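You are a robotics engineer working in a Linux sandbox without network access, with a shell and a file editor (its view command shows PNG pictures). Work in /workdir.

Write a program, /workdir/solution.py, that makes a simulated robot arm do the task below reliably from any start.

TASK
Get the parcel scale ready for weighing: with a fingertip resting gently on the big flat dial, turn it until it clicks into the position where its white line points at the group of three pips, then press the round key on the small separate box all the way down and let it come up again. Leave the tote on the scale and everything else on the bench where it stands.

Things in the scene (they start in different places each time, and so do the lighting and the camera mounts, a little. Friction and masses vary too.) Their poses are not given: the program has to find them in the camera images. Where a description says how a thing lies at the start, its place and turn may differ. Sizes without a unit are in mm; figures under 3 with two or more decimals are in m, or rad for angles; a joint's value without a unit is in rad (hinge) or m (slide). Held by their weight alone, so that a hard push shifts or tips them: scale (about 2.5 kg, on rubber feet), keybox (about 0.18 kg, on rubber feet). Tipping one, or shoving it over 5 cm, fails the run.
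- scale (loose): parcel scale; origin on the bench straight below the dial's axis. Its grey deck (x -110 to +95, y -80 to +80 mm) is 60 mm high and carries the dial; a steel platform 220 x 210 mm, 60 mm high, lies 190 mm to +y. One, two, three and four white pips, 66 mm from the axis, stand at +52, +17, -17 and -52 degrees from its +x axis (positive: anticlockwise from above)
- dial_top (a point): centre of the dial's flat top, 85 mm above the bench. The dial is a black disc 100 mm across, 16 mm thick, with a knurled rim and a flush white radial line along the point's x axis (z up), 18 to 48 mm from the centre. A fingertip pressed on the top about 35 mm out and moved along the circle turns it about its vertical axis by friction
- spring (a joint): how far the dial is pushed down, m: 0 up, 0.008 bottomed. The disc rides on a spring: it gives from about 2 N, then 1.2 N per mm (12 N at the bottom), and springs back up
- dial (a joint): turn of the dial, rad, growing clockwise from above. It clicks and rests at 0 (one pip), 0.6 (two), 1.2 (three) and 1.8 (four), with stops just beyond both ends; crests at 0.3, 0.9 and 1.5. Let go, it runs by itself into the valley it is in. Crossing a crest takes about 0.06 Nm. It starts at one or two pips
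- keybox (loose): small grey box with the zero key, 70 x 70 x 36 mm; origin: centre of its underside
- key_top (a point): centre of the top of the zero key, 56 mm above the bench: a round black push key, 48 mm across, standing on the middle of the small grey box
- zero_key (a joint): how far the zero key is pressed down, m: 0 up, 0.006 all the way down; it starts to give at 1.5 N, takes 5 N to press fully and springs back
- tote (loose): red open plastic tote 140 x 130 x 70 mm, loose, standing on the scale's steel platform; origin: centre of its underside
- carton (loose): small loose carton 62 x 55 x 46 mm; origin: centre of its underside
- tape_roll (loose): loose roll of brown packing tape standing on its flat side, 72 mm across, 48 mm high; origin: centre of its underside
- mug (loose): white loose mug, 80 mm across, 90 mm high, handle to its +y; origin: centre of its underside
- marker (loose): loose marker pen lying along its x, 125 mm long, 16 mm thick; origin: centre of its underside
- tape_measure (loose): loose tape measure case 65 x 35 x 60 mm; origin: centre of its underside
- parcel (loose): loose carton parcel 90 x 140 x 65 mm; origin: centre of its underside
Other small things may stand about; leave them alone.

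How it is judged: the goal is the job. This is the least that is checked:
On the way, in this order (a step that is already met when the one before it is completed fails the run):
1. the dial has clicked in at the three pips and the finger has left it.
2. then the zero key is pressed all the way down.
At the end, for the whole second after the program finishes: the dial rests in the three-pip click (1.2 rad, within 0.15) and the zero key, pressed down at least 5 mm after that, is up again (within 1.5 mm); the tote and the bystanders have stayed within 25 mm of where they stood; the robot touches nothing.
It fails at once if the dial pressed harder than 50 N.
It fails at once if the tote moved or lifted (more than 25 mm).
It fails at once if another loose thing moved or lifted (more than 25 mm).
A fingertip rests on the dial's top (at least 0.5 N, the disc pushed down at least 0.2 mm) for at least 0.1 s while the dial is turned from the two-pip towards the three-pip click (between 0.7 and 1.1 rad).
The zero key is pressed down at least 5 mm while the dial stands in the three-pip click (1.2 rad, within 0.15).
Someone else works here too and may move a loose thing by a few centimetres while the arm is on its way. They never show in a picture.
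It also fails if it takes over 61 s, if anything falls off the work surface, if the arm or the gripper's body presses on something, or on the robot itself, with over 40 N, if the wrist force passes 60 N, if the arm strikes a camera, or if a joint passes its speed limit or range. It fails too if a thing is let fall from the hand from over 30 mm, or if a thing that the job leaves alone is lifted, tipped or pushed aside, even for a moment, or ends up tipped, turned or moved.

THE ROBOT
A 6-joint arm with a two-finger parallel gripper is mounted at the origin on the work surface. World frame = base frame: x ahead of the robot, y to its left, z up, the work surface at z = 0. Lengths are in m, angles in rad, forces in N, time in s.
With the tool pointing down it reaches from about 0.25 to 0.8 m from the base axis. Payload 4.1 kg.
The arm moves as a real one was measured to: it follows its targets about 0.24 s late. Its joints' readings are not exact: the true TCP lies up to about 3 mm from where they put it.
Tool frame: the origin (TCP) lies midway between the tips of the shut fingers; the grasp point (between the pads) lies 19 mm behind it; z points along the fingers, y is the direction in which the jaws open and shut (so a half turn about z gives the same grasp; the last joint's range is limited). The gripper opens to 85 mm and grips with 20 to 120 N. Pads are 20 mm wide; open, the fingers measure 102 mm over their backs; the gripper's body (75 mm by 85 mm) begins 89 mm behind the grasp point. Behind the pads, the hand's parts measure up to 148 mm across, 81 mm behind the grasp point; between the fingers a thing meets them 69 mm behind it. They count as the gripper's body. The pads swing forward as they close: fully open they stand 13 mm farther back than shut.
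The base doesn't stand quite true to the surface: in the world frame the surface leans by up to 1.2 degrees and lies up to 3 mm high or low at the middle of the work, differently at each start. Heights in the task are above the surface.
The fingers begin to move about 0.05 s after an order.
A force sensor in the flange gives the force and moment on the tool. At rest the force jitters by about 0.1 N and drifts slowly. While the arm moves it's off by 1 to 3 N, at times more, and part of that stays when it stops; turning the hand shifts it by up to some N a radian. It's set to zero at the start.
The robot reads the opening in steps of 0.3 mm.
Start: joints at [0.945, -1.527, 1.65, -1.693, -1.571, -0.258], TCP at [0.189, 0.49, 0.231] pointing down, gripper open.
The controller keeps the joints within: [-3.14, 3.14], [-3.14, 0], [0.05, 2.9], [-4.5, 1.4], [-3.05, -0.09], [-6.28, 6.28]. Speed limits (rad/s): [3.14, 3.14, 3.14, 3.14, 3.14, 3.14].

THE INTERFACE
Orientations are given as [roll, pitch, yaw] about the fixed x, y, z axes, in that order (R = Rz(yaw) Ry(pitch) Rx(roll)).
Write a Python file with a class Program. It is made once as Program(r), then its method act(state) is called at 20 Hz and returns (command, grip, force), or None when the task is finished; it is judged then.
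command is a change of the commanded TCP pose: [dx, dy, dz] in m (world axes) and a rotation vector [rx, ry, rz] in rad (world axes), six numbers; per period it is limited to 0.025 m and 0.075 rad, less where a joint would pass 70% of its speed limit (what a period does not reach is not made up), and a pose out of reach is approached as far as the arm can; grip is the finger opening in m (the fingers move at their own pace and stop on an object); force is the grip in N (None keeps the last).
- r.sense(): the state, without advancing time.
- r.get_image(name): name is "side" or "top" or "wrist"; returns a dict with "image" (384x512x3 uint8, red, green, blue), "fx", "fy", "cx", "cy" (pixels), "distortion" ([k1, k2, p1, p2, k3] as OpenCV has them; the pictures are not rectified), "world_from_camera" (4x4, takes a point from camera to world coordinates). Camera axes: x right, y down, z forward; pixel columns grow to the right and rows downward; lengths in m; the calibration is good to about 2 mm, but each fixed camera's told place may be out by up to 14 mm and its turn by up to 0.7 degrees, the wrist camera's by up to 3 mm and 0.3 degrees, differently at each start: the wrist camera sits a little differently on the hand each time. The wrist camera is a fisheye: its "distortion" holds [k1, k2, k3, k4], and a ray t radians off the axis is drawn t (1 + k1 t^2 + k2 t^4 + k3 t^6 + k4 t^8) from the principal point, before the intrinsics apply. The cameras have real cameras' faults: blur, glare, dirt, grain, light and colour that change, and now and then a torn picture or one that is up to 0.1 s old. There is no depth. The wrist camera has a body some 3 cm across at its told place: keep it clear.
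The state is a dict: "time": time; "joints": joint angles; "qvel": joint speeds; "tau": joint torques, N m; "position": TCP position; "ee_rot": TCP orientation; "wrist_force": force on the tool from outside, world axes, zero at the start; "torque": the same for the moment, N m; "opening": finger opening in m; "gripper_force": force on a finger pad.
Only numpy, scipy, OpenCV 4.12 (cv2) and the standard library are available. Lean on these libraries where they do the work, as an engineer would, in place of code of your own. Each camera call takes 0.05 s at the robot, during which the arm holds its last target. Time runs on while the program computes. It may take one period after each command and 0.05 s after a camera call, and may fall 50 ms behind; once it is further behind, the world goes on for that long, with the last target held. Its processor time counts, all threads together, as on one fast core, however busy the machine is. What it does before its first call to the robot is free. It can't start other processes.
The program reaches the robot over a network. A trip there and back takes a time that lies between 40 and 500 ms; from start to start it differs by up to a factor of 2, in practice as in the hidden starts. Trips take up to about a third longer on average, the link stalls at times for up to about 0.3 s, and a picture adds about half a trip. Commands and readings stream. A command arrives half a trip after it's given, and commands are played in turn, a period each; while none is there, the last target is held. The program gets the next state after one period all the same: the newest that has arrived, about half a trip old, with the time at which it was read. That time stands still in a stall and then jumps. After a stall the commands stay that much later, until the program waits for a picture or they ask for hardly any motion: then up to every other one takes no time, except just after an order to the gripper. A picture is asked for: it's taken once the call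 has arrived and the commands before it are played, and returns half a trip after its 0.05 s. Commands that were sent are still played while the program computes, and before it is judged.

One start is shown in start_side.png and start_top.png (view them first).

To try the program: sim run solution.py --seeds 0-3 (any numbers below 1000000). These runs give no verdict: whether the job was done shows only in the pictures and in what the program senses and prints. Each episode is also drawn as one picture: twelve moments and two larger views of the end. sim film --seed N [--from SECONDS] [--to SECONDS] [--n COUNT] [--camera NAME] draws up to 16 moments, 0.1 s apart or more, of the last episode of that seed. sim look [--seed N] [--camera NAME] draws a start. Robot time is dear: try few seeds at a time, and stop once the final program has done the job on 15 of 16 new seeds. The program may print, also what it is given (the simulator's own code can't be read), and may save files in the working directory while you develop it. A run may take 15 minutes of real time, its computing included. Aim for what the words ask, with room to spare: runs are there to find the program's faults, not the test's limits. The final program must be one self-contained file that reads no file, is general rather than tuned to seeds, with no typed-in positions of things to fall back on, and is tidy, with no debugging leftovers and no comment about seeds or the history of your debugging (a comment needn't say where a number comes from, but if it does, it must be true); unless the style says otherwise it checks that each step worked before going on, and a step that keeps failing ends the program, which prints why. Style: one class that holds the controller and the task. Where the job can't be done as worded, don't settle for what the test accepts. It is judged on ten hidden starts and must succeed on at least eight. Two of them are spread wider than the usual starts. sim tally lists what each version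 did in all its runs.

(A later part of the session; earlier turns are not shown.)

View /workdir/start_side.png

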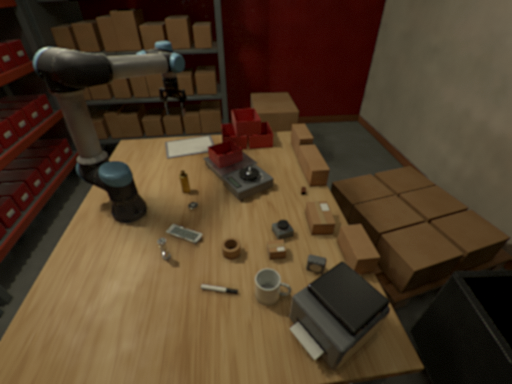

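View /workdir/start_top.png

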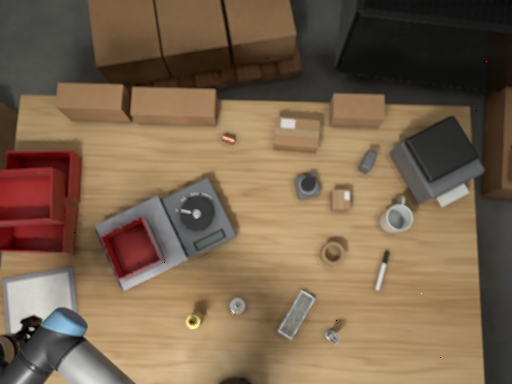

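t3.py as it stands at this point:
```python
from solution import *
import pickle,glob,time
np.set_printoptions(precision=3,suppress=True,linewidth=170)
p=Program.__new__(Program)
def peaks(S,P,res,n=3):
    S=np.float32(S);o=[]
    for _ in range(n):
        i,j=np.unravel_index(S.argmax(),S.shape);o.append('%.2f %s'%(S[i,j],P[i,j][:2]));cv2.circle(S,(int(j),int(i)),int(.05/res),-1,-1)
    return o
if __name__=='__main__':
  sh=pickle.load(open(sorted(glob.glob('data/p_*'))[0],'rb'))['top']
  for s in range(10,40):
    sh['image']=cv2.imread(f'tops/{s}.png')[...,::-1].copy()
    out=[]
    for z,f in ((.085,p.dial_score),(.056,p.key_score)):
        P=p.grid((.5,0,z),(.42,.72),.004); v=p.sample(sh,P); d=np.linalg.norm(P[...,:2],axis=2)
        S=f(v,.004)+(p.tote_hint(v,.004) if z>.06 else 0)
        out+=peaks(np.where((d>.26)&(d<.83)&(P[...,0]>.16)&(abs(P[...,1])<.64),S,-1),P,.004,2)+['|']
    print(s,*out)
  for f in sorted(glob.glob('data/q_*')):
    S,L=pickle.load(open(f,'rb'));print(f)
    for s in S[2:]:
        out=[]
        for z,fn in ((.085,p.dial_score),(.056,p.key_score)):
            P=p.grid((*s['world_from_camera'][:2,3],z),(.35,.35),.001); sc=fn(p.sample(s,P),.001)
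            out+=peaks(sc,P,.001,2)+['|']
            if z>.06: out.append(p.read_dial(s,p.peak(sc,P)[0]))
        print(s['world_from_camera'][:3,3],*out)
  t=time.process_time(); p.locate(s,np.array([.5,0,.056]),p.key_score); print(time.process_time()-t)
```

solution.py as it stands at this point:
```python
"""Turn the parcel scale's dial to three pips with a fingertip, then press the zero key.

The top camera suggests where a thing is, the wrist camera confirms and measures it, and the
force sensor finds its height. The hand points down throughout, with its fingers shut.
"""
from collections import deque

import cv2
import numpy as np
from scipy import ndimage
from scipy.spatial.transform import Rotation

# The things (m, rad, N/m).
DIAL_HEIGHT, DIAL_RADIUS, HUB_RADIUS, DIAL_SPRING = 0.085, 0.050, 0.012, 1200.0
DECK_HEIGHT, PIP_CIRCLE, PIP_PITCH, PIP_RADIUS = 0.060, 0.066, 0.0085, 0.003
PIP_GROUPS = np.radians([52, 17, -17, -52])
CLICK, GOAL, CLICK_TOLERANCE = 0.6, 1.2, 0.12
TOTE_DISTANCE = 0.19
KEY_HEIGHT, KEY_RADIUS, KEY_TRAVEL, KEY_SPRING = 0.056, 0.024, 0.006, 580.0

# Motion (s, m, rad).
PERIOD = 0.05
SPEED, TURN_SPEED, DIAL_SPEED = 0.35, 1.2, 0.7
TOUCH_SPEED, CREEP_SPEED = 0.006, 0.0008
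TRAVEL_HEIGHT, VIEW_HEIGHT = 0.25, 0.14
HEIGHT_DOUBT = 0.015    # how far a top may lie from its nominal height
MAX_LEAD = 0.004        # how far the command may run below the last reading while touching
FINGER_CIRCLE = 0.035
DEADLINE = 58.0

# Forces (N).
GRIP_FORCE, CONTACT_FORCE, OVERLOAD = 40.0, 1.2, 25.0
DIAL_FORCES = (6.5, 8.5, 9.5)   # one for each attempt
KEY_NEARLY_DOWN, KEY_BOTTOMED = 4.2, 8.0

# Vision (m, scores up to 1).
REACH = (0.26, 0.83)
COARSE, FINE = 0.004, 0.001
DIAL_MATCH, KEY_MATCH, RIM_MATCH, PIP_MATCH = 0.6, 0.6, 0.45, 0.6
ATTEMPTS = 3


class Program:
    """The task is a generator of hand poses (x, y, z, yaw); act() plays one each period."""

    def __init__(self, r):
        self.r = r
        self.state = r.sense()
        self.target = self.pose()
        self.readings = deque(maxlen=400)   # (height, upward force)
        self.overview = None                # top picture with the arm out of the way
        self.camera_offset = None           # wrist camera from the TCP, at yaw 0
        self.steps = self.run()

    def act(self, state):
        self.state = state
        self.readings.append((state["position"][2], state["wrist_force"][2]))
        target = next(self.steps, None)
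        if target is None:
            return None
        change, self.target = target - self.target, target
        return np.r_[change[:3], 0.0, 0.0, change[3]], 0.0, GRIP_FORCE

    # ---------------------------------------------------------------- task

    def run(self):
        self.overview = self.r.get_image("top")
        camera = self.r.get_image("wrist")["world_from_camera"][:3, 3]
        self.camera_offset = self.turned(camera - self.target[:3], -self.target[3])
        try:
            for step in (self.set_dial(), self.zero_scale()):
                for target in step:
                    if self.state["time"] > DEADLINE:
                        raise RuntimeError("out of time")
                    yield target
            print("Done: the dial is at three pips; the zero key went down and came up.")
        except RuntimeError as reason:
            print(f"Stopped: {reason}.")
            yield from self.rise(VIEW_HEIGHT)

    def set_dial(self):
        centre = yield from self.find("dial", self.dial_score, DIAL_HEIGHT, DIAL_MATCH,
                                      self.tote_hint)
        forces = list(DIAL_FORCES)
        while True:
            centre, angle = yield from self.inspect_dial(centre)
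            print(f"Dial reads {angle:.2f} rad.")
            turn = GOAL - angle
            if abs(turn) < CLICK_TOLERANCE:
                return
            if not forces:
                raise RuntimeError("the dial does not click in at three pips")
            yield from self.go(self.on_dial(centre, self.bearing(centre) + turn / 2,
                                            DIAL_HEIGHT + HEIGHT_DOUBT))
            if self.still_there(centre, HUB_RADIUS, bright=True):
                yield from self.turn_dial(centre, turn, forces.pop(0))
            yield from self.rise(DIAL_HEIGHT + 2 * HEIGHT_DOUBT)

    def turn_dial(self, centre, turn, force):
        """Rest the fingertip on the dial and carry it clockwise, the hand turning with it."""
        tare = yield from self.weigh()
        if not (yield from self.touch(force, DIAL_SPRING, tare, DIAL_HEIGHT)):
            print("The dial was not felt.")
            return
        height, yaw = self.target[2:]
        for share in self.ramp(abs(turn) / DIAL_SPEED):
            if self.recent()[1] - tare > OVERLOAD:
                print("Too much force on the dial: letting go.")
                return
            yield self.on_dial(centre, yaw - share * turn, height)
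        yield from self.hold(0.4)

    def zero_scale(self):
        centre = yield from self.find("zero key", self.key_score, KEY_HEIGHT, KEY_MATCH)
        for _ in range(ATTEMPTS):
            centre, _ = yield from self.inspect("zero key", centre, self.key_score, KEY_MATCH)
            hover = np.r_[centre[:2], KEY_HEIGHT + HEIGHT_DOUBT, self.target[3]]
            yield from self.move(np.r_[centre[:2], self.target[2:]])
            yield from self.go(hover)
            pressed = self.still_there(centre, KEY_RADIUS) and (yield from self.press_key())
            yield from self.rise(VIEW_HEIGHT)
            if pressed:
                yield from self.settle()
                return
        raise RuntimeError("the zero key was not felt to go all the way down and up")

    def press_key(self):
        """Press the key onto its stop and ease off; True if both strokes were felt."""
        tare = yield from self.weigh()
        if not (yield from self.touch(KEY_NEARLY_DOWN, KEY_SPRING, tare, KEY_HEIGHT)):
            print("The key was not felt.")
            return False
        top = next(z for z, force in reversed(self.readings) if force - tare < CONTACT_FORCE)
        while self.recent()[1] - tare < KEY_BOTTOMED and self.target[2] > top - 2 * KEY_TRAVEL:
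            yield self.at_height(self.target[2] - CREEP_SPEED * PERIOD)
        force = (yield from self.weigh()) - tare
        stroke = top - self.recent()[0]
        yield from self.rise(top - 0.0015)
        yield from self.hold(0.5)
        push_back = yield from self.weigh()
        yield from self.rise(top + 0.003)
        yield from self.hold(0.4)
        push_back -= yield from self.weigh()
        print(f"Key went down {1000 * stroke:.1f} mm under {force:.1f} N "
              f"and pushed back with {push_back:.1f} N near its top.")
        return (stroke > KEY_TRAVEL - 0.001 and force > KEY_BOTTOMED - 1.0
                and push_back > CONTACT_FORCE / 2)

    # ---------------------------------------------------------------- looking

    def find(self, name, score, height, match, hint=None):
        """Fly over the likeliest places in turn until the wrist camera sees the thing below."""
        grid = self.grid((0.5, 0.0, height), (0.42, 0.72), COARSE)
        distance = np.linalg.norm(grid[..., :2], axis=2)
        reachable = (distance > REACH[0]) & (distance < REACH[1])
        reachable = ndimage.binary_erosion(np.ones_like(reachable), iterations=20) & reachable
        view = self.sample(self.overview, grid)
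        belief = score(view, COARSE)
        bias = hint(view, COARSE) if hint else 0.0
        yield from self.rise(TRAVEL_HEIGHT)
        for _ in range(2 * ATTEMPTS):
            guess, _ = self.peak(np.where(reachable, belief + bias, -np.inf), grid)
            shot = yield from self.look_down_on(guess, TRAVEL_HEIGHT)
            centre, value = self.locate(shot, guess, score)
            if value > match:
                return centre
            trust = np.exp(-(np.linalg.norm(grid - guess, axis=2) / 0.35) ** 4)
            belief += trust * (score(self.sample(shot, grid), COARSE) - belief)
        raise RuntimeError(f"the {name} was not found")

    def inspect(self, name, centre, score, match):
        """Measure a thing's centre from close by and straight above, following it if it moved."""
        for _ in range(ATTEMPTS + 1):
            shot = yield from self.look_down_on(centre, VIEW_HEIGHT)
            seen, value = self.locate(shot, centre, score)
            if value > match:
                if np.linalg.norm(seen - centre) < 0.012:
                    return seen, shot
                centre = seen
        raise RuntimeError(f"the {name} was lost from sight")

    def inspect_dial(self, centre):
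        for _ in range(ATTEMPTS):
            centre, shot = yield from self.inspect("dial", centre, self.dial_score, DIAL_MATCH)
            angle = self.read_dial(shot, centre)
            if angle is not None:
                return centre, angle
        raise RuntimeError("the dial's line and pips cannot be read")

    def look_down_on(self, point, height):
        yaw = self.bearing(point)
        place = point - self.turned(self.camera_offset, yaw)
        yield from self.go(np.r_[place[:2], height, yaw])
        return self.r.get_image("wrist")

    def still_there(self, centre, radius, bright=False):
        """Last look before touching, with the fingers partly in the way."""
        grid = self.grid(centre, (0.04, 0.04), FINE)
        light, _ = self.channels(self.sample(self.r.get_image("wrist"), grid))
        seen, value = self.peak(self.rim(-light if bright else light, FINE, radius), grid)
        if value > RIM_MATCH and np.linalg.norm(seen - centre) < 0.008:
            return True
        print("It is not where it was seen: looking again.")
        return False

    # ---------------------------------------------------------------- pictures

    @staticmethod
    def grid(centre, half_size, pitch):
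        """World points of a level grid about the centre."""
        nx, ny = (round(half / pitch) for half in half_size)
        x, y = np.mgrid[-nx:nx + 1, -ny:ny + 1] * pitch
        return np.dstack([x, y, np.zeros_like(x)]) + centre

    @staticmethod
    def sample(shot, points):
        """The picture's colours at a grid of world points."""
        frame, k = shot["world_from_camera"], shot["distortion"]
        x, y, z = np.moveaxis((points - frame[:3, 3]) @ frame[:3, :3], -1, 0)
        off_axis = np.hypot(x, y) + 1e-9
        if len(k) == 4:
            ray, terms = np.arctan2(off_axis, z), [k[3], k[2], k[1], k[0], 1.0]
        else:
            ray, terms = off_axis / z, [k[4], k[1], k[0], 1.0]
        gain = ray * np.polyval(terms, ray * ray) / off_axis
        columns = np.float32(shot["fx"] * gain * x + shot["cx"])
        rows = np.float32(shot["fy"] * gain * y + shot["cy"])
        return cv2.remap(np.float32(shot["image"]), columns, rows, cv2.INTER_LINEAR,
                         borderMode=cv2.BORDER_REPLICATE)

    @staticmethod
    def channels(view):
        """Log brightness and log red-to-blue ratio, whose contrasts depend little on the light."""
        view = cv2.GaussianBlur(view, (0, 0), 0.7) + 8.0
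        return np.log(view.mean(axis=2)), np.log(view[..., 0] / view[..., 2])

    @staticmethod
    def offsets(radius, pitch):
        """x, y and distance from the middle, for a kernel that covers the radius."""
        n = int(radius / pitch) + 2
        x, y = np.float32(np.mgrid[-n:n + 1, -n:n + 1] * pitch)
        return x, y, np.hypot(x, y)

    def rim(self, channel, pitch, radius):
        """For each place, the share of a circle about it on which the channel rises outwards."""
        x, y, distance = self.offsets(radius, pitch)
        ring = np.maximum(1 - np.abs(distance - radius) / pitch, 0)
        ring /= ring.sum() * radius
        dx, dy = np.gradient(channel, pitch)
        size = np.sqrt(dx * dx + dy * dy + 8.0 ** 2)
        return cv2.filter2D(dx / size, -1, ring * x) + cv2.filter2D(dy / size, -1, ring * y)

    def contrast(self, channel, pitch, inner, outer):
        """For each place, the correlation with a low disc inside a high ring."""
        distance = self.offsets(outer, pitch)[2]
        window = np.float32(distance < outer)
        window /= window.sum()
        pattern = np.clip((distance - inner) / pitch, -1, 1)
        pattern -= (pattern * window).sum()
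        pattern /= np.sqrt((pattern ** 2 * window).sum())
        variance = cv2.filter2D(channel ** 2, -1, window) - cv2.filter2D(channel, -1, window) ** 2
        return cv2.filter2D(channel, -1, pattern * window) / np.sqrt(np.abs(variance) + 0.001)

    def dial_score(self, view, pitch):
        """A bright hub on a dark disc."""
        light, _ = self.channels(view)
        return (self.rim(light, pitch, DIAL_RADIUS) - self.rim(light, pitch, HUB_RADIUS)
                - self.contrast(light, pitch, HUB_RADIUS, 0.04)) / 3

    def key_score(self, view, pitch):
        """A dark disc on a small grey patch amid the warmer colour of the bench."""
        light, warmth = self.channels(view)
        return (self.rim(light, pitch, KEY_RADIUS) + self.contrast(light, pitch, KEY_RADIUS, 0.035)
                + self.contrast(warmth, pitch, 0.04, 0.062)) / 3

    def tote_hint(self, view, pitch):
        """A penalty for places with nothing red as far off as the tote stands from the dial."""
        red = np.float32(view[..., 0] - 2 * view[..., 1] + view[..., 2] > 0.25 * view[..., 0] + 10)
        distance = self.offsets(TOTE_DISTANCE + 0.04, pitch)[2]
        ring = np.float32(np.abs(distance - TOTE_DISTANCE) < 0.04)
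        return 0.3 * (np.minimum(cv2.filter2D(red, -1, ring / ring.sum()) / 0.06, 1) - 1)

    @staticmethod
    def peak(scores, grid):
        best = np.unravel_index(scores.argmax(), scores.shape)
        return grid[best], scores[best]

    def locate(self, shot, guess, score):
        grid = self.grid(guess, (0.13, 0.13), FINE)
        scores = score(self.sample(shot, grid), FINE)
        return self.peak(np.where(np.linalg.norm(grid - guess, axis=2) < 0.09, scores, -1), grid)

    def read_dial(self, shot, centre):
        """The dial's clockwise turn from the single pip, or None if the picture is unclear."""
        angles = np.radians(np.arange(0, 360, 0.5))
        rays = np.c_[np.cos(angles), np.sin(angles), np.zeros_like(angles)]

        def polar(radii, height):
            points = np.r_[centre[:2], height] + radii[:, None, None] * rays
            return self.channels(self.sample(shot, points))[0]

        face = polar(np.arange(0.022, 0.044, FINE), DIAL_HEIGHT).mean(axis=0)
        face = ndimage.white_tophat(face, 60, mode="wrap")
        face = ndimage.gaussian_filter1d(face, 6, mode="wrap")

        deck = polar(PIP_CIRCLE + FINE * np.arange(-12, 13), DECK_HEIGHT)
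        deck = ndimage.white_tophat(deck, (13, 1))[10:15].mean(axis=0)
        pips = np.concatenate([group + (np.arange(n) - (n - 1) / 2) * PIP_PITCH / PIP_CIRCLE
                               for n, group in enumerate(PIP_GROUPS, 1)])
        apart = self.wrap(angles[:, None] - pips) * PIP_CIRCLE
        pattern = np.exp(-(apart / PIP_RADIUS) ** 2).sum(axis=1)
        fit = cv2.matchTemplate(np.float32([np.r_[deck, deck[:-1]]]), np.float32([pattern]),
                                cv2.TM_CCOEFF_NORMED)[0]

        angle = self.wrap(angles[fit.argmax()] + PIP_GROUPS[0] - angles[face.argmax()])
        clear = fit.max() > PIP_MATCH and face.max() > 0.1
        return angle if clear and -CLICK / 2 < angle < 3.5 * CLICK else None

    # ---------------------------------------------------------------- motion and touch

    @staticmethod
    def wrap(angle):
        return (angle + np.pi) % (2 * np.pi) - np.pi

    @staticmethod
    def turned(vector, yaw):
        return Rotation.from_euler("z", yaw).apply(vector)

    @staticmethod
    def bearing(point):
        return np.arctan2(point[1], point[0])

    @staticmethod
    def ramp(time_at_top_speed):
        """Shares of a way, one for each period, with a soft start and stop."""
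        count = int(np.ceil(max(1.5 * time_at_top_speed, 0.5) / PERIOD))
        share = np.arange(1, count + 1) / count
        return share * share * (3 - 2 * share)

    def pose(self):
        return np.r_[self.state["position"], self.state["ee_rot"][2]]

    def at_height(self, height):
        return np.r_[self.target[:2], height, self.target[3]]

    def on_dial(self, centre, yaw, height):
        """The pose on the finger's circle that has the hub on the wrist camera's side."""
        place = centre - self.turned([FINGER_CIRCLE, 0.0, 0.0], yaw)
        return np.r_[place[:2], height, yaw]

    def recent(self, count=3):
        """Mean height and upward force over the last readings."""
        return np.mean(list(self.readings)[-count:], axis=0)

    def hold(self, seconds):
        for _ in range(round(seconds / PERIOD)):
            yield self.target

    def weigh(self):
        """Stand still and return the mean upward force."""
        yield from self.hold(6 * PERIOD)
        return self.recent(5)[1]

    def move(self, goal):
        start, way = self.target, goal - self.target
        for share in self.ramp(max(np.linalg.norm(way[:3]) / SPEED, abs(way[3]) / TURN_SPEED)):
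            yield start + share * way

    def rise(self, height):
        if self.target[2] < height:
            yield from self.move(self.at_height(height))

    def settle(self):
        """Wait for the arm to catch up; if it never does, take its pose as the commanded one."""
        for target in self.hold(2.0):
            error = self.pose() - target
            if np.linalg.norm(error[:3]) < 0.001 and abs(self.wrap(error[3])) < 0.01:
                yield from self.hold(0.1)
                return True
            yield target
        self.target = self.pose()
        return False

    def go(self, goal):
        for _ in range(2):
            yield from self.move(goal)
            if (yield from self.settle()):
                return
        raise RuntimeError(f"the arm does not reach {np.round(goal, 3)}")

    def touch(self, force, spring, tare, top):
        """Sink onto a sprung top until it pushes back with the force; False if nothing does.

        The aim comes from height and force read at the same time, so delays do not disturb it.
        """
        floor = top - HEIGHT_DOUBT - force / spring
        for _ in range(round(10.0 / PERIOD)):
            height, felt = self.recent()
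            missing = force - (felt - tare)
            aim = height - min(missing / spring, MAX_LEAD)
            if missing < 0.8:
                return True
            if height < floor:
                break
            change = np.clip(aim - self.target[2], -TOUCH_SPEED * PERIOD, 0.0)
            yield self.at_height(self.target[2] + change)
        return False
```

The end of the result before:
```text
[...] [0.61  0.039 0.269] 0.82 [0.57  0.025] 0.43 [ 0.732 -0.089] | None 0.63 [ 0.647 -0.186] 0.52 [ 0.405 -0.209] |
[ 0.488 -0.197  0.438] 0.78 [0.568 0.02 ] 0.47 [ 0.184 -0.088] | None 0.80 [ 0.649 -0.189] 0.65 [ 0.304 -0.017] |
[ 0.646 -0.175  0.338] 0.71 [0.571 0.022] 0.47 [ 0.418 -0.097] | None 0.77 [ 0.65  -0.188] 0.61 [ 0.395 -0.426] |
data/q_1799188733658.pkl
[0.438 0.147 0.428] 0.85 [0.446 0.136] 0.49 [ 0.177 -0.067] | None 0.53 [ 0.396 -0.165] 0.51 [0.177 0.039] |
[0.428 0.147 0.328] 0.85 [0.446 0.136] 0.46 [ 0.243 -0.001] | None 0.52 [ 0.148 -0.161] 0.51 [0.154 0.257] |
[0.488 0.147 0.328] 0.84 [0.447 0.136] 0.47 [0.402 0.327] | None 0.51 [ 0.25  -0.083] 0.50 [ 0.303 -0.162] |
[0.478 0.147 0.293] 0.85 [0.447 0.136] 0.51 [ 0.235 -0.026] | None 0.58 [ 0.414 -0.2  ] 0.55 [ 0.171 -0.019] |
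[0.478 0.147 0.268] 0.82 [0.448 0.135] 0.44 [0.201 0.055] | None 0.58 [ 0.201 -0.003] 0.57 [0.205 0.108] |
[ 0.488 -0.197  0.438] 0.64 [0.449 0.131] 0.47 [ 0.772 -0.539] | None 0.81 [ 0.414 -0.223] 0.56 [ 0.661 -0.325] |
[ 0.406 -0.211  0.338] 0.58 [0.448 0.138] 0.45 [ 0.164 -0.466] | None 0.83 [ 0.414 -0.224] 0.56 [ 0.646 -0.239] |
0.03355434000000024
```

```bash
cd /workdir; wc -l solution.py; sed 's/        clear = fit.max/        print(round(angle,2),fit.max(),face.max()); self.dbg=(np.roll(polar(PIP_CIRCLE + FINE * np.arange(-12, 13), DECK_HEIGHT),360-fit.argmax(),1),np.roll(pattern,360))\n&/' solution.py > dbg.py; cat > t4.py <<'E'
from dbg import *
import pickle,glob
p=Program.__new__(Program);R=[]
for f in sorted(glob.glob('data/q_*')):
    S,L=pickle.load(open(f,'rb'))
    for s in S[2:5]:
        c,v=p.locate(s,np.r_[s['world_from_camera'][:2,3],.085],p.dial_score)
        if v>.6:
            p.read_dial(s,c); a,b=p.dbg; R+=[cv2.normalize(a,None,0,255,cv2.NORM_MINMAX),np.tile(b*255,(5,1))]
cv2.imwrite('m.png',cv2.resize(np.uint8(np.vstack(R).clip(0,255)),None,fx=2,fy=3))
E
python3 t4.py
```

View /workdir/m.png

```text
407 solution.py
0.59 0.83515406 0.9657434
0.59 0.92924744 0.9899978
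0.59 0.78176683 0.8393425
-1.51 0.40585223 0.67553306
-1.53 0.42852384 0.60363275
-1.64 0.381733 0.85235894
0.63 0.88683563 0.84338576
0.63 0.9153441 0.9344047
0.6 0.85611653 1.0043545
```

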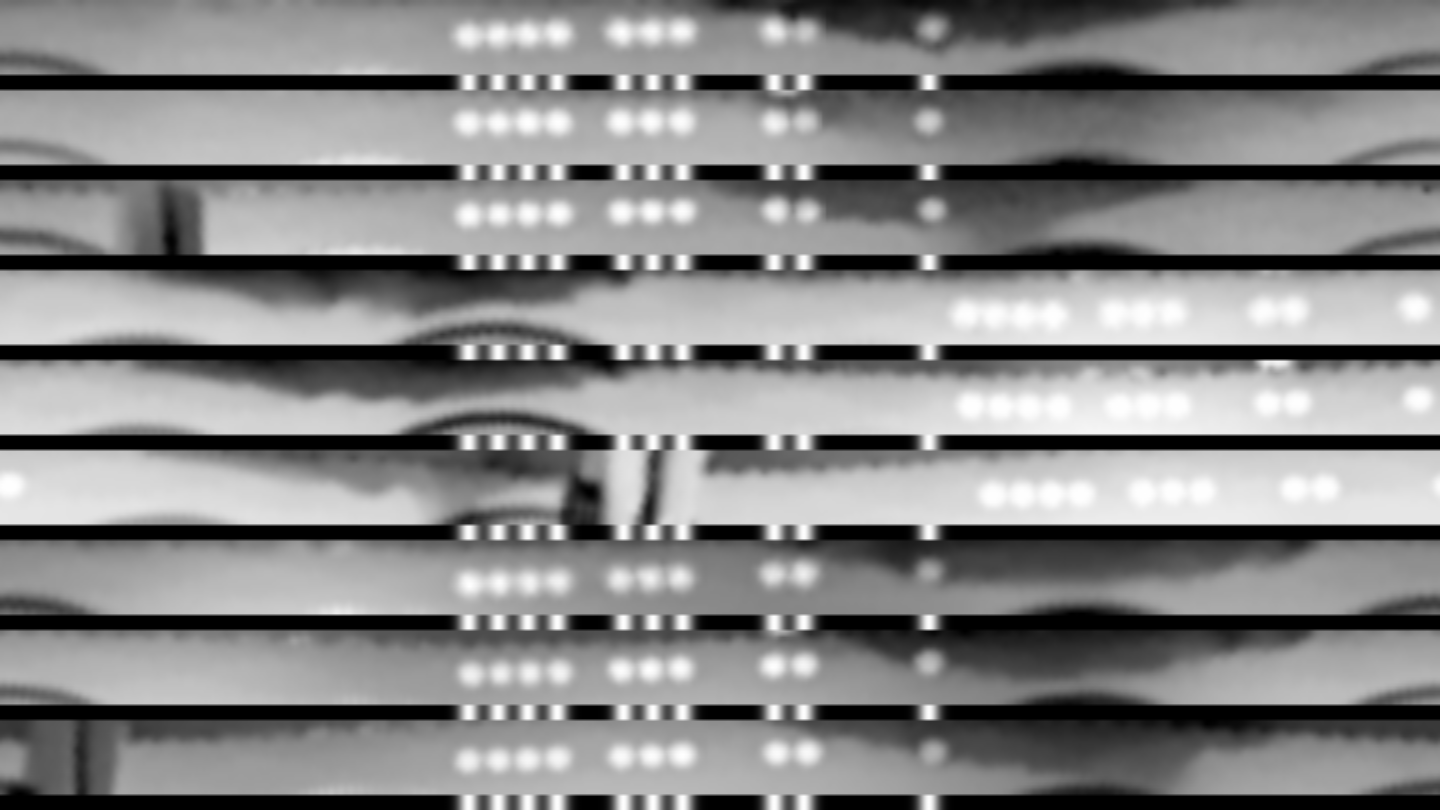

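```bash
cd /workdir; python3 - <<'E'
s=open('solution.py').read()
s=s.replace('''        deck = ndimage.white_tophat(deck, (13, 1))[10:15].mean(axis=0)
''','''        deck = np.minimum(ndimage.white_tophat(deck, (13, 1)),
                          ndimage.white_tophat(deck, (1, 75), mode="wrap"))[10:15].mean(axis=0)
''')
s=s.replace('''        return (self.rim(light, pitch, KEY_RADIUS) + self.contrast(light, pitch, KEY_RADIUS, 0.035)
                + self.contrast(warmth, pitch, 0.04, 0.062)) / 3
''','''        shape = (self.rim(light, pitch, KEY_RADIUS) + self.contrast(light, pitch, KEY_RADIUS, 0.035)
                 + self.contrast(warmth, pitch, 0.04, 0.062)) / 3
        darkness = self.ring_mean(light, pitch, 0.05, 0.07) - self.ring_mean(light, pitch, 0, 0.035)
        return shape - 0.4 * np.clip(0.45 - darkness, 0, None)
''')
s=s.replace('''        distance = self.offsets(TOTE_DISTANCE + 0.04, pitch)[2]
        ring = np.float32(np.abs(distance - TOTE_DISTANCE) < 0.04)
        return 0.3 * (np.minimum(cv2.filter2D(red, -1, ring / ring.sum()) / 0.06, 1) - 1)
''','''        share = self.ring_mean(red, pitch, TOTE_DISTANCE - 0.04, TOTE_DISTANCE + 0.04)
        return 0.3 * (np.minimum(share / 0.06, 1) - 1)
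''')
s=s.replace('''    def rim(self''','''    def ring_mean(self, channel, pitch, inner, outer):
        distance = self.offsets(outer, pitch)[2]
        ring = np.float32((distance >= inner) & (distance < outer))
        return cv2.filter2D(channel, -1, ring / ring.sum())

    def rim(self''')
open('solution.py','w').write(s)
E
sed -i 's/S=np.float32(S);/S=np.float32(S).copy();/' t3.py; python3 t3.py
cat > wrap.txt <<'E'

import pickle,time
Base=Program
class Rec:
    def __init__(s,r): s.r=r; s.shots=[]
    def sense(s): return s.r.sense()
    def get_image(s,n):
        d=s.r.get_image(n); d['name']=n; d['st']=s.r.sense(); s.shots.append(d); return d
class Program(Base):
    def __init__(s,r):
        super().__init__(Rec(r)); s.log=[]
    def peak(s,sc,g):
        c,v=Base.peak(sc,g); print('  t=%.1f peak'%s.state['time'],g.shape[0],np.round(c[:2],3),'%.2f'%v); return c,v
    def act(s,st):
        s.log.append(np.r_[st['time'],s.target,st['position'],st['wrist_force'],st['torque']])
        o=super().act(st)
        if o is None: pickle.dump((s.r.shots,np.array(s.log)),open('data/r_%d.pkl'%(time.time()*1000),'wb'))
        return o
E
```

```text
10 0.87 [0.588 0.044] 0.42 [0.704 0.108] | 0.72 [ 0.448 -0.34 ] 0.60 [ 0.564 -0.432] |
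11 0.82 [0.552 0.064] 0.33 [0.472 0.512] | 0.70 [ 0.56  -0.128] 0.63 [ 0.544 -0.484] |
12 0.80 [0.552 0.136] 0.48 [0.556 0.364] | 0.78 [ 0.468 -0.236] 0.64 [ 0.56  -0.444] |
13 0.75 [0.636 0.152] 0.47 [0.644 0.456] | 0.87 [ 0.54  -0.184] 0.62 [0.316 0.236] |
14 0.79 [0.564 0.092] 0.52 [0.36  0.304] | 0.75 [ 0.468 -0.148] 0.63 [ 0.584 -0.44 ] |
15 0.76 [ 0.532 -0.032] 0.52 [0.516 0.256] | 0.75 [ 0.4  -0.16] 0.54 [ 0.6   -0.444] |
16 0.86 [0.428 0.136] 0.46 [0.324 0.456] | 0.75 [ 0.396 -0.224] 0.66 [ 0.508 -0.472] |
17 0.80 [ 0.504 -0.048] 0.41 [0.612 0.512] | 0.91 [ 0.652 -0.2  ] 0.60 [ 0.552 -0.496] |
18 0.87 [0.58  0.036] 0.43 [0.556 0.592] | 0.78 [ 0.464 -0.368] 0.53 [ 0.544 -0.468] |
19 0.85 [0.564 0.108] 0.47 [0.56  0.396] | 0.71 [ 0.52  -0.196] 0.66 [ 0.536 -0.444] |
20 0.86 [0.444 0.084] 0.47 [0.496 0.048] | 0.87 [ 0.604 -0.34 ] 0.72 [ 0.52  -0.468] |
21 0.77 [0.452 0.148] 0.48 [0.332 0.416] | 0.89 [ 0.472 -0.328] 0.66 [ 0.544 -0.436] |
22 0.68 [0.632 0.028] 0.55 [0.516 0.3  ] | 0.88 [ 0.572 -0.216] 0.68 [ 0.568 -0.468] |
23 0.86 [0.58  0.036] 0.44 [0.508 0.208] | 0.65 [ 0.652 -0.176] 0.61 [ 0.576 -0.464] |
24 0.79 [0.496 0.132] 0.48 [0.308 0.296] | 0.90 [ 0.472 -0.352] 0.63 [ 0.56  -0.432] |
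25 0.83 [ 0.468 -0.084] 0.40 [0.452 0.064] | 0.78 [ 0.512 -0.336] 0.75 [ 0.528 -0.452] |
26 0.88 [0.66  0.036] 0.46 [0.544 0.576] | 0.90 [ 0.66  -0.132] 0.64 [ 0.58  -0.464] |
27 0.80 [0.516 0.028] 0.41 [0.58  0.032] | 0.82 [ 0.548 -0.212] 0.69 [ 0.584 -0.424] |
28 0.81 [0.556 0.088] 0.42 [0.62  0.372] | 0.76 [ 0.452 -0.312] 0.69 [ 0.488 -0.444] |
29 0.79 [0.448 0.032] 0.49 [0.608 0.532] | 0.86 [ 0.412 -0.276] 0.65 [ 0.576 -0.484] |
30 0.83 [0.56  0.056] 0.41 [0.616 0.024] | 0.78 [ 0.448 -0.324] 0.63 [0.288 0.248] |
31 0.85 [0.592 0.084] 0.43 [0.668 0.328] | 0.85 [ 0.504 -0.164] 0.70 [ 0.512 -0.416] |
32 0.80 [0.528 0.008] 0.37 [0.652 0.132] | 0.87 [ 0.544 -0.324] 0.59 [0.32  0.244] |
33 0.80 [0.608 0.088] 0.43 [0.692 0.196] | 0.85 [ 0.332 -0.312] 0.64 [0.328 0.244] |
34 0.78 [0.492 0.024] 0.45 [0.552 0.   ] | 0.84 [ 0.32  -0.364] 0.74 [ 0.38  -0.564] |
35 0.85 [ 0.56  -0.036] 0.39 [0.464 0.244] | 0.82 [ 0.532 -0.208] 0.64 [0.292 0.24 ] |
36 0.78 [ 0.484 -0.012] 0.47 [0.472 0.284] | 0.73 [ 0.628 -0.208] 0.64 [ 0.568 -0.44 ] |
37 0.75 [0.52  0.132] 0.39 [0.616 0.516] | 0.87 [ 0.584 -0.304] 0.66 [ 0.544 -0.46 ] |
38 0.75 [ 0.548 -0.096] 0.46 [ 0.744 -0.112] | 0.89 [ 0.312 -0.352] 0.60 [ 0.58  -0.484] |
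39 0.74 [0.54  0.036] 0.54 [0.42 0.3 ] | 0.72 [ 0.512 -0.424] 0.59 [ 0.728 -0.352] |
data/q_1799188656291.pkl
[0.542 0.083 0.428] 0.85 [0.558 0.062] 0.50 [ 0.566 -0.248] | 0.5934119456780724 0.84 [ 0.565 -0.124] 0.52 [ 0.283 -0.03 ] |
[0.532 0.083 0.328] 0.89 [0.557 0.062] 0.45 [0.64  0.335] | 0.5934119456780724 0.80 [ 0.564 -0.122] 0.48 [ 0.296 -0.152] |
[0.592 0.083 0.328] 0.81 [0.559 0.063] 0.42 [ 0.57  -0.236] | 0.5934119456780724 0.79 [ 0.567 -0.122] 0.51 [ 0.322 -0.216] |
[0.582 0.083 0.293] 0.84 [0.559 0.063] 0.46 [ 0.57  -0.229] | 0.5846852994181013 0.74 [ 0.566 -0.121] 0.64 [ 0.346 -0.179] |
[0.582 0.083 0.263] 0.84 [0.559 0.063] 0.44 [0.747 0.282] | 0.5759586531581284 0.71 [ 0.566 -0.12 ] 0.56 [0.303 0.041] |
[ 0.488 -0.197  0.438] 0.85 [0.556 0.053] 0.48 [ 0.156 -0.1  ] | 0.5410520681182422 0.85 [ 0.568 -0.133] 0.60 [ 0.309 -0.023] |
[ 0.554 -0.107  0.338] 0.89 [0.559 0.056] 0.53 [0.325 0.101] | 0.5585053606381862 0.81 [ 0.567 -0.131] 0.58 [0.353 0.177] |
data/q_1799188683447.pkl
[ 0.758 -0.377  0.428] 0.51 [ 1.048 -0.666] 0.50 [ 0.952 -0.25 ] | None 0.77 [ 0.553 -0.257] 0.52 [ 0.497 -0.376] |
[ 0.748 -0.377  0.328] 0.46 [ 0.98  -0.686] 0.46 [ 1.077 -0.424] | None 0.62 [ 0.527 -0.613] 0.51 [ 0.566 -0.38 ] |
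[ 0.808 -0.377  0.328] 0.49 [ 1.011 -0.679] 0.47 [ 0.803 -0.236] | None 0.59 [ 0.588 -0.611] 0.49 [ 0.627 -0.38 ] |
[ 0.798 -0.377  0.293] 0.46 [ 0.802 -0.239] 0.43 [ 0.552 -0.664] | None 0.54 [ 0.61  -0.581] 0.48 [ 0.623 -0.358] |
[ 0.798 -0.377  0.258] 0.49 [ 0.574 -0.029] 0.46 [ 0.801 -0.242] | None 0.50 [ 0.563 -0.42 ] 0.50 [ 0.573 -0.518] |
[ 0.488 -0.197  0.438] 0.84 [0.545 0.004] 0.45 [ 0.812 -0.154] | 0.5846852994181004 0.61 [ 0.543 -0.252] 0.54 [ 0.306 -0.02 ] |
[0.278 0.029 0.338] 0.72 [0.537 0.007] 0.51 [0.41  0.195] | None 0.56 [ 0.016 -0.288] 0.56 [ 0.049 -0.214] |
data/q_1799188708734.pkl
[0.57  0.039 0.428] 0.87 [0.567 0.024] 0.48 [0.272 0.145] | 0.6370451769779315 0.64 [ 0.646 -0.187] 0.48 [0.303 0.027] |
[0.56  0.039 0.328] 0.84 [0.567 0.024] 0.45 [ 0.252 -0.174] | 0.6283185307179586 0.63 [ 0.646 -0.186] 0.58 [ 0.321 -0.2  ] |
[0.62  0.039 0.328] 0.84 [0.568 0.025] 0.46 [0.401 0.113] | None 0.69 [ 0.647 -0.186] 0.59 [ 0.383 -0.198] |
[0.61  0.039 0.293] 0.81 [0.568 0.025] 0.44 [ 0.572 -0.297] | 0.6370451769779315 0.64 [ 0.647 -0.186] 0.56 [ 0.403 -0.17 ] |
[0.61  0.039 0.269] 0.82 [0.57  0.025] 0.43 [ 0.732 -0.089] | 0.6108652381980164 0.59 [ 0.647 -0.186] 0.52 [ 0.405 -0.209] |
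[ 0.488 -0.197  0.438] 0.78 [0.568 0.02 ] 0.47 [ 0.184 -0.088] | 0.5759586531581284 0.63 [ 0.649 -0.189] 0.54 [ 0.304 -0.017] |
[ 0.646 -0.175  0.338] 0.71 [0.571 0.022] 0.47 [ 0.418 -0.097] | 0.506145483078356 0.74 [ 0.65  -0.188] 0.61 [ 0.395 -0.426] |
data/q_1799188733658.pkl
[0.438 0.147 0.428] 0.85 [0.446 0.136] 0.49 [ 0.177 -0.067] | 0.6283185307179586 0.47 [ 0.397 -0.164] 0.46 [ 0.621 -0.177] |
[0.428 0.147 0.328] 0.85 [0.446 0.136] 0.46 [ 0.243 -0.001] | 0.6283185307179586 0.51 [0.154 0.257] 0.49 [ 0.156 -0.161] |
[0.488 0.147 0.328] 0.84 [0.447 0.136] 0.47 [0.402 0.327] | 0.6021385919380435 0.49 [0.142 0.087] 0.49 [ 0.25  -0.083] |
[0.478 0.147 0.293] 0.85 [0.447 0.136] 0.51 [ 0.235 -0.026] | 0.6021385919380435 0.54 [0.237 0.242] 0.52 [ 0.171 -0.019] |
[0.478 0.147 0.268] 0.82 [0.448 0.135] 0.44 [0.201 0.055] | 0.5846852994181004 0.54 [0.205 0.108] 0.53 [0.245 0.235] |
[ 0.488 -0.197  0.438] 0.64 [0.449 0.131] 0.47 [ 0.772 -0.539] | 0.5061454830783556 0.75 [ 0.414 -0.223] 0.56 [ 0.661 -0.325] |
[ 0.406 -0.211  0.338] 0.58 [0.448 0.138] 0.45 [ 0.164 -0.466] | 0.6370451769779306 0.81 [ 0.414 -0.224] 0.51 [ 0.12 -0.09] |
0.04570501999999976
```

```bash
cd /workdir; python3 - <<'E'
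s=open('solution.py').read()
a=s.index('    def key_score'); b=s.index('    def tote_hint')
s=s[:a]+'''    def key_score(self, view, pitch):
        """A dark disc on a small grey patch amid the warmer colour of the bench."""
        light, warmth = self.channels(view)
        shape = (self.rim(light, pitch, KEY_RADIUS) + self.contrast(light, pitch, KEY_RADIUS, 0.03)
                 + self.contrast(warmth, pitch, 0.04, 0.062)) / 3
        return shape - self.paleness(light, pitch, 0.02)

    def paleness(self, light, pitch, radius):
        """A penalty for discs that are not clearly darker than the bench around them."""
        around = self.ring_mean(light, pitch, 0.05, 0.07)
        return 0.4 * np.maximum(self.ring_mean(light, pitch, 0, radius) - around + 0.45, 0)

    def box_hint(self, view, pitch):
        """A penalty for pale things, such as the mug, that look like the key from afar."""
        return -self.paleness(self.channels(view)[0], pitch, 0.035)

'''+s[b:]
s=s.replace('''KEY_HEIGHT, KEY_MATCH)
''','''KEY_HEIGHT, KEY_MATCH,
                                      self.box_hint)
''').replace('match, hint=None)','match, hint)')
a=s.index('        grid = self.grid((0.5'); b=s.index('        raise RuntimeError(f"the {name} was not')
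s=s[:a]+'''        grid = self.grid((0.5, 0.0, height), (0.42, 0.72), COARSE)
        distance = np.linalg.norm(grid[..., :2], axis=2)
        inside = ndimage.binary_erosion(np.ones(distance.shape), iterations=20)
        doubt = np.where(inside & (distance > REACH[0]) & (distance < REACH[1]), 0.0, np.inf)

        def likelihood(shot):
            view = self.sample(shot, grid)
            return score(view, COARSE) + hint(view, COARSE)

        belief = likelihood(self.overview)
        yield from self.rise(TRAVEL_HEIGHT)
        for _ in range(2 * ATTEMPTS):
            guess, _ = self.peak(belief - doubt, grid)
            shot = yield from self.look_down_on(guess, TRAVEL_HEIGHT)
            centre, value = self.locate(shot, guess, score)
            if value > match:
                return centre
            away = np.linalg.norm(grid - guess, axis=2)
            belief += np.exp(-(away / 0.3) ** 4) * (likelihood(shot) - belief)
            doubt[away < 0.06] += 0.15
'''+s[b:]
open('solution.py','w').write(s)
E
python3 t3.py | cut -d'|' -f2 | awk '{$1=$1};1' | paste - - ; cat solution.py wrap.txt > dev.py; sim run dev.py --seeds 39; sim run dev.py --seeds 0-1
```

```text
0.81 [ 0.448 -0.34 ] 0.61 [ 0.564 -0.436]	0.76 [ 0.56 -0.128] 0.65 [ 0.544 -0.484]
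0.88 [ 0.468 -0.236] 0.72 [ 0.56 -0.444]	0.89 [ 0.54 -0.184] 0.63 [ 0.572 -0.436]
0.83 [ 0.468 -0.148] 0.69 [ 0.584 -0.44 ]	0.81 [ 0.4 -0.16] 0.59 [ 0.56 -0.244]
0.85 [ 0.396 -0.224] 0.72 [ 0.504 -0.472]	0.90 [ 0.652 -0.2 ] 0.64 [ 0.548 -0.496]
0.86 [ 0.464 -0.368] 0.55 [0.336 0.232]	0.83 [ 0.52 -0.196] 0.73 [ 0.536 -0.444]
0.90 [ 0.604 -0.34 ] 0.80 [ 0.52 -0.468]	0.90 [ 0.472 -0.328] 0.71 [ 0.544 -0.436]
0.89 [ 0.572 -0.216] 0.71 [ 0.568 -0.468]	0.78 [ 0.652 -0.176] 0.69 [ 0.576 -0.464]
0.90 [ 0.472 -0.352] 0.66 [ 0.56 -0.432]	0.84 [ 0.512 -0.336] 0.80 [ 0.528 -0.452]
0.89 [ 0.66 -0.132] 0.69 [ 0.58 -0.464]	0.87 [ 0.548 -0.212] 0.74 [ 0.584 -0.424]
0.86 [ 0.452 -0.312] 0.73 [ 0.492 -0.444]	0.86 [ 0.412 -0.276] 0.68 [ 0.572 -0.484]
0.87 [ 0.448 -0.324] 0.67 [ 0.548 -0.472]	0.88 [ 0.504 -0.168] 0.77 [ 0.512 -0.416]
0.89 [ 0.544 -0.32 ] 0.59 [ 0.596 -0.456]	0.89 [ 0.332 -0.312] 0.66 [0.328 0.24 ]
0.85 [ 0.32 -0.364] 0.80 [ 0.38 -0.564]	0.89 [ 0.532 -0.208] 0.67 [ 0.52 -0.444]
0.79 [ 0.632 -0.208] 0.70 [ 0.572 -0.44 ]	0.89 [ 0.584 -0.304] 0.71 [ 0.544 -0.46 ]
0.90 [ 0.312 -0.352] 0.69 [ 0.58 -0.484]	0.77 [ 0.512 -0.424] 0.60 [ 0.536 -0.224]
data/q_1799188656291.pkl	0.5934119456780724 0.83 [ 0.565 -0.125] 0.51 [ 0.283 -0.03 ]
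0.5934119456780724 0.78 [ 0.564 -0.122] 0.46 [ 0.3 -0.144]	0.5934119456780724 0.78 [ 0.567 -0.122] 0.49 [ 0.321 -0.217]
0.5846852994181013 0.71 [ 0.566 -0.122] 0.63 [ 0.346 -0.179]	0.5759586531581284 0.69 [ 0.566 -0.12 ] 0.55 [0.304 0.041]
0.5410520681182422 0.85 [ 0.568 -0.133] 0.64 [ 0.309 -0.023]	0.5585053606381862 0.82 [ 0.567 -0.131] 0.57 [0.354 0.177]
data/q_1799188683447.pkl	None 0.79 [ 0.552 -0.256] 0.56 [ 0.752 -0.385]
None 0.60 [ 0.527 -0.613] 0.57 [ 0.45 -0.44]	None 0.57 [ 0.588 -0.611] 0.53 [ 0.508 -0.441]
None 0.52 [ 0.61 -0.581] 0.50 [ 0.588 -0.646]	None 0.49 [ 0.573 -0.518] 0.49 [ 0.669 -0.211]
0.5846852994181004 0.74 [ 0.542 -0.252] 0.53 [ 0.306 -0.02 ]	None 0.56 [ 0.528 -0.239] 0.54 [ 0.049 -0.214]
data/q_1799188708734.pkl	0.6370451769779315 0.74 [ 0.646 -0.187] 0.53 [ 0.39 -0.28]
0.6283185307179586 0.68 [ 0.646 -0.186] 0.56 [ 0.321 -0.2 ]	None 0.71 [ 0.647 -0.186] 0.57 [ 0.382 -0.199]
0.6370451769779315 0.64 [ 0.647 -0.186] 0.54 [ 0.403 -0.17 ]	0.6108652381980164 0.58 [ 0.647 -0.186] 0.51 [ 0.405 -0.209]
0.5759586531581284 0.73 [ 0.648 -0.188] 0.55 [ 0.304 -0.018]	0.506145483078356 0.78 [ 0.65 -0.188] 0.59 [ 0.396 -0.425]
data/q_1799188733658.pkl	0.6283185307179586 0.53 [ 0.396 -0.165] 0.49 [0.177 0.039]
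0.6283185307179586 0.51 [ 0.148 -0.161] 0.50 [ 0.396 -0.161]	0.6021385919380435 0.51 [ 0.25 -0.083] 0.50 [ 0.405 -0.153]
0.6021385919380435 0.57 [ 0.414 -0.199] 0.56 [ 0.17 -0.018]	0.5846852994181004 0.57 [ 0.201 -0.003] 0.54 [0.205 0.108]
0.5061454830783556 0.81 [ 0.413 -0.223] 0.55 [ 0.66 -0.325]	0.6370451769779306 0.84 [ 0.414 -0.224] 0.55 [ 0.059 -0.264]
0.047460479999999805	
seed 39: ran (34.23 s, 0.13 s of it while the program computed)
  peaks (forces smoothed over 0.04 s; joint_speed as a share of its limit): {'wrist_N': 12.25, 'joint_speed': 0.27}
  printed:
      t=0.8 peak 211 [0.544 0.004] 0.72
      t=3.9 peak 261 [0.545 0.01 ] 0.86
      t=5.3 peak 261 [0.546 0.01 ] 0.86
    Dial reads 0.65 rad.
      t=6.6 peak 81 [0.546 0.008] 1.00
      t=14.1 peak 261 [0.545 0.01 ] 0.85
    Dial reads 1.25 rad.
      t=14.8 peak 211 [ 0.528 -0.46 ] 0.64
      t=17.2 peak 261 [ 0.534 -0.455] 0.51
      t=17.2 peak 211 [ 0.544 -0.26 ] 0.75
      t=19.1 peak 261 [ 0.544 -0.253] 0.82
      t=20.5 peak 261 [ 0.544 -0.253] 0.77
      t=22.4 peak 81 [ 0.548 -0.254] 0.81
    Key went down 6.2 mm under 10.2 N and pushed back with 1.9 N near its top.
    Done: the dial is at three pips; the zero key went down and came up.
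seed 39 drawn, picture: /workdir/pics/film_7_39.png
1 run
seed 0: ran (29.71 s, 0.07 s of it while the program computed)
  peaks (forces smoothed over 0.04 s; joint_speed as a share of its limit): {'wrist_N': 13.9, 'joint_speed': 0.31}
  printed:
      t=0.7 peak 211 [0.512 0.08 ] 0.79
      t=3.6 peak 261 [0.5  0.08] 0.78
      t=4.9 peak 261 [0.501 0.08 ] 0.79
    Dial reads 0.57 rad.
      t=6.1 peak 81 [0.499 0.08 ] 1.00
      t=13.0 peak 261 [0.5  0.08] 0.79
    Dial reads 1.20 rad.
      t=13.7 peak 211 [ 0.6  -0.16] 0.87
      t=15.4 peak 261 [ 0.592 -0.159] 0.85
      t=16.6 peak 261 [ 0.592 -0.159] 0.85
      t=18.4 peak 81 [ 0.591 -0.159] 0.76
    Key went down 5.9 mm under 11.1 N and pushed back with 2.7 N near its top.
    Done: the dial is at three pips; the zero key went down and came up.
seed 1: ran (31.49 s, 0.07 s of it while the program computed)
  peaks (forces smoothed over 0.04 s; joint_speed as a share of its limit): {'wrist_N': 13.05, 'joint_speed': 0.29}
  printed:
      t=0.8 peak 211 [0.596 0.152] 0.87
      t=3.6 peak 261 [0.609 0.137] 0.85
      t=4.9 peak 261 [0.609 0.137] 0.88
    Dial reads 0.59 rad.
      t=6.2 peak 81 [0.607 0.137] 1.00
      t=13.7 peak 261 [0.609 0.137] 0.87
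    Dial reads 1.21 rad.
      t=14.4 peak 211 [ 0.296 -0.312] 0.91
      t=17.2 peak 261 [ 0.31  -0.326] 0.89
      t=18.6 peak 261 [ 0.311 -0.326] 0.89
      t=20.4 peak 81 [ 0.31  -0.325] 0.76
    Key went down 6.5 mm under 10.8 N and pushed back with 1.8 N near its top.
    Done: the dial is at three pips; the zero key went down and came up.
seed 0 drawn, picture: /workdir/pics/film_9_0.png
seed 1 drawn, picture: /workdir/pics/film_9_1.png
2 run
```

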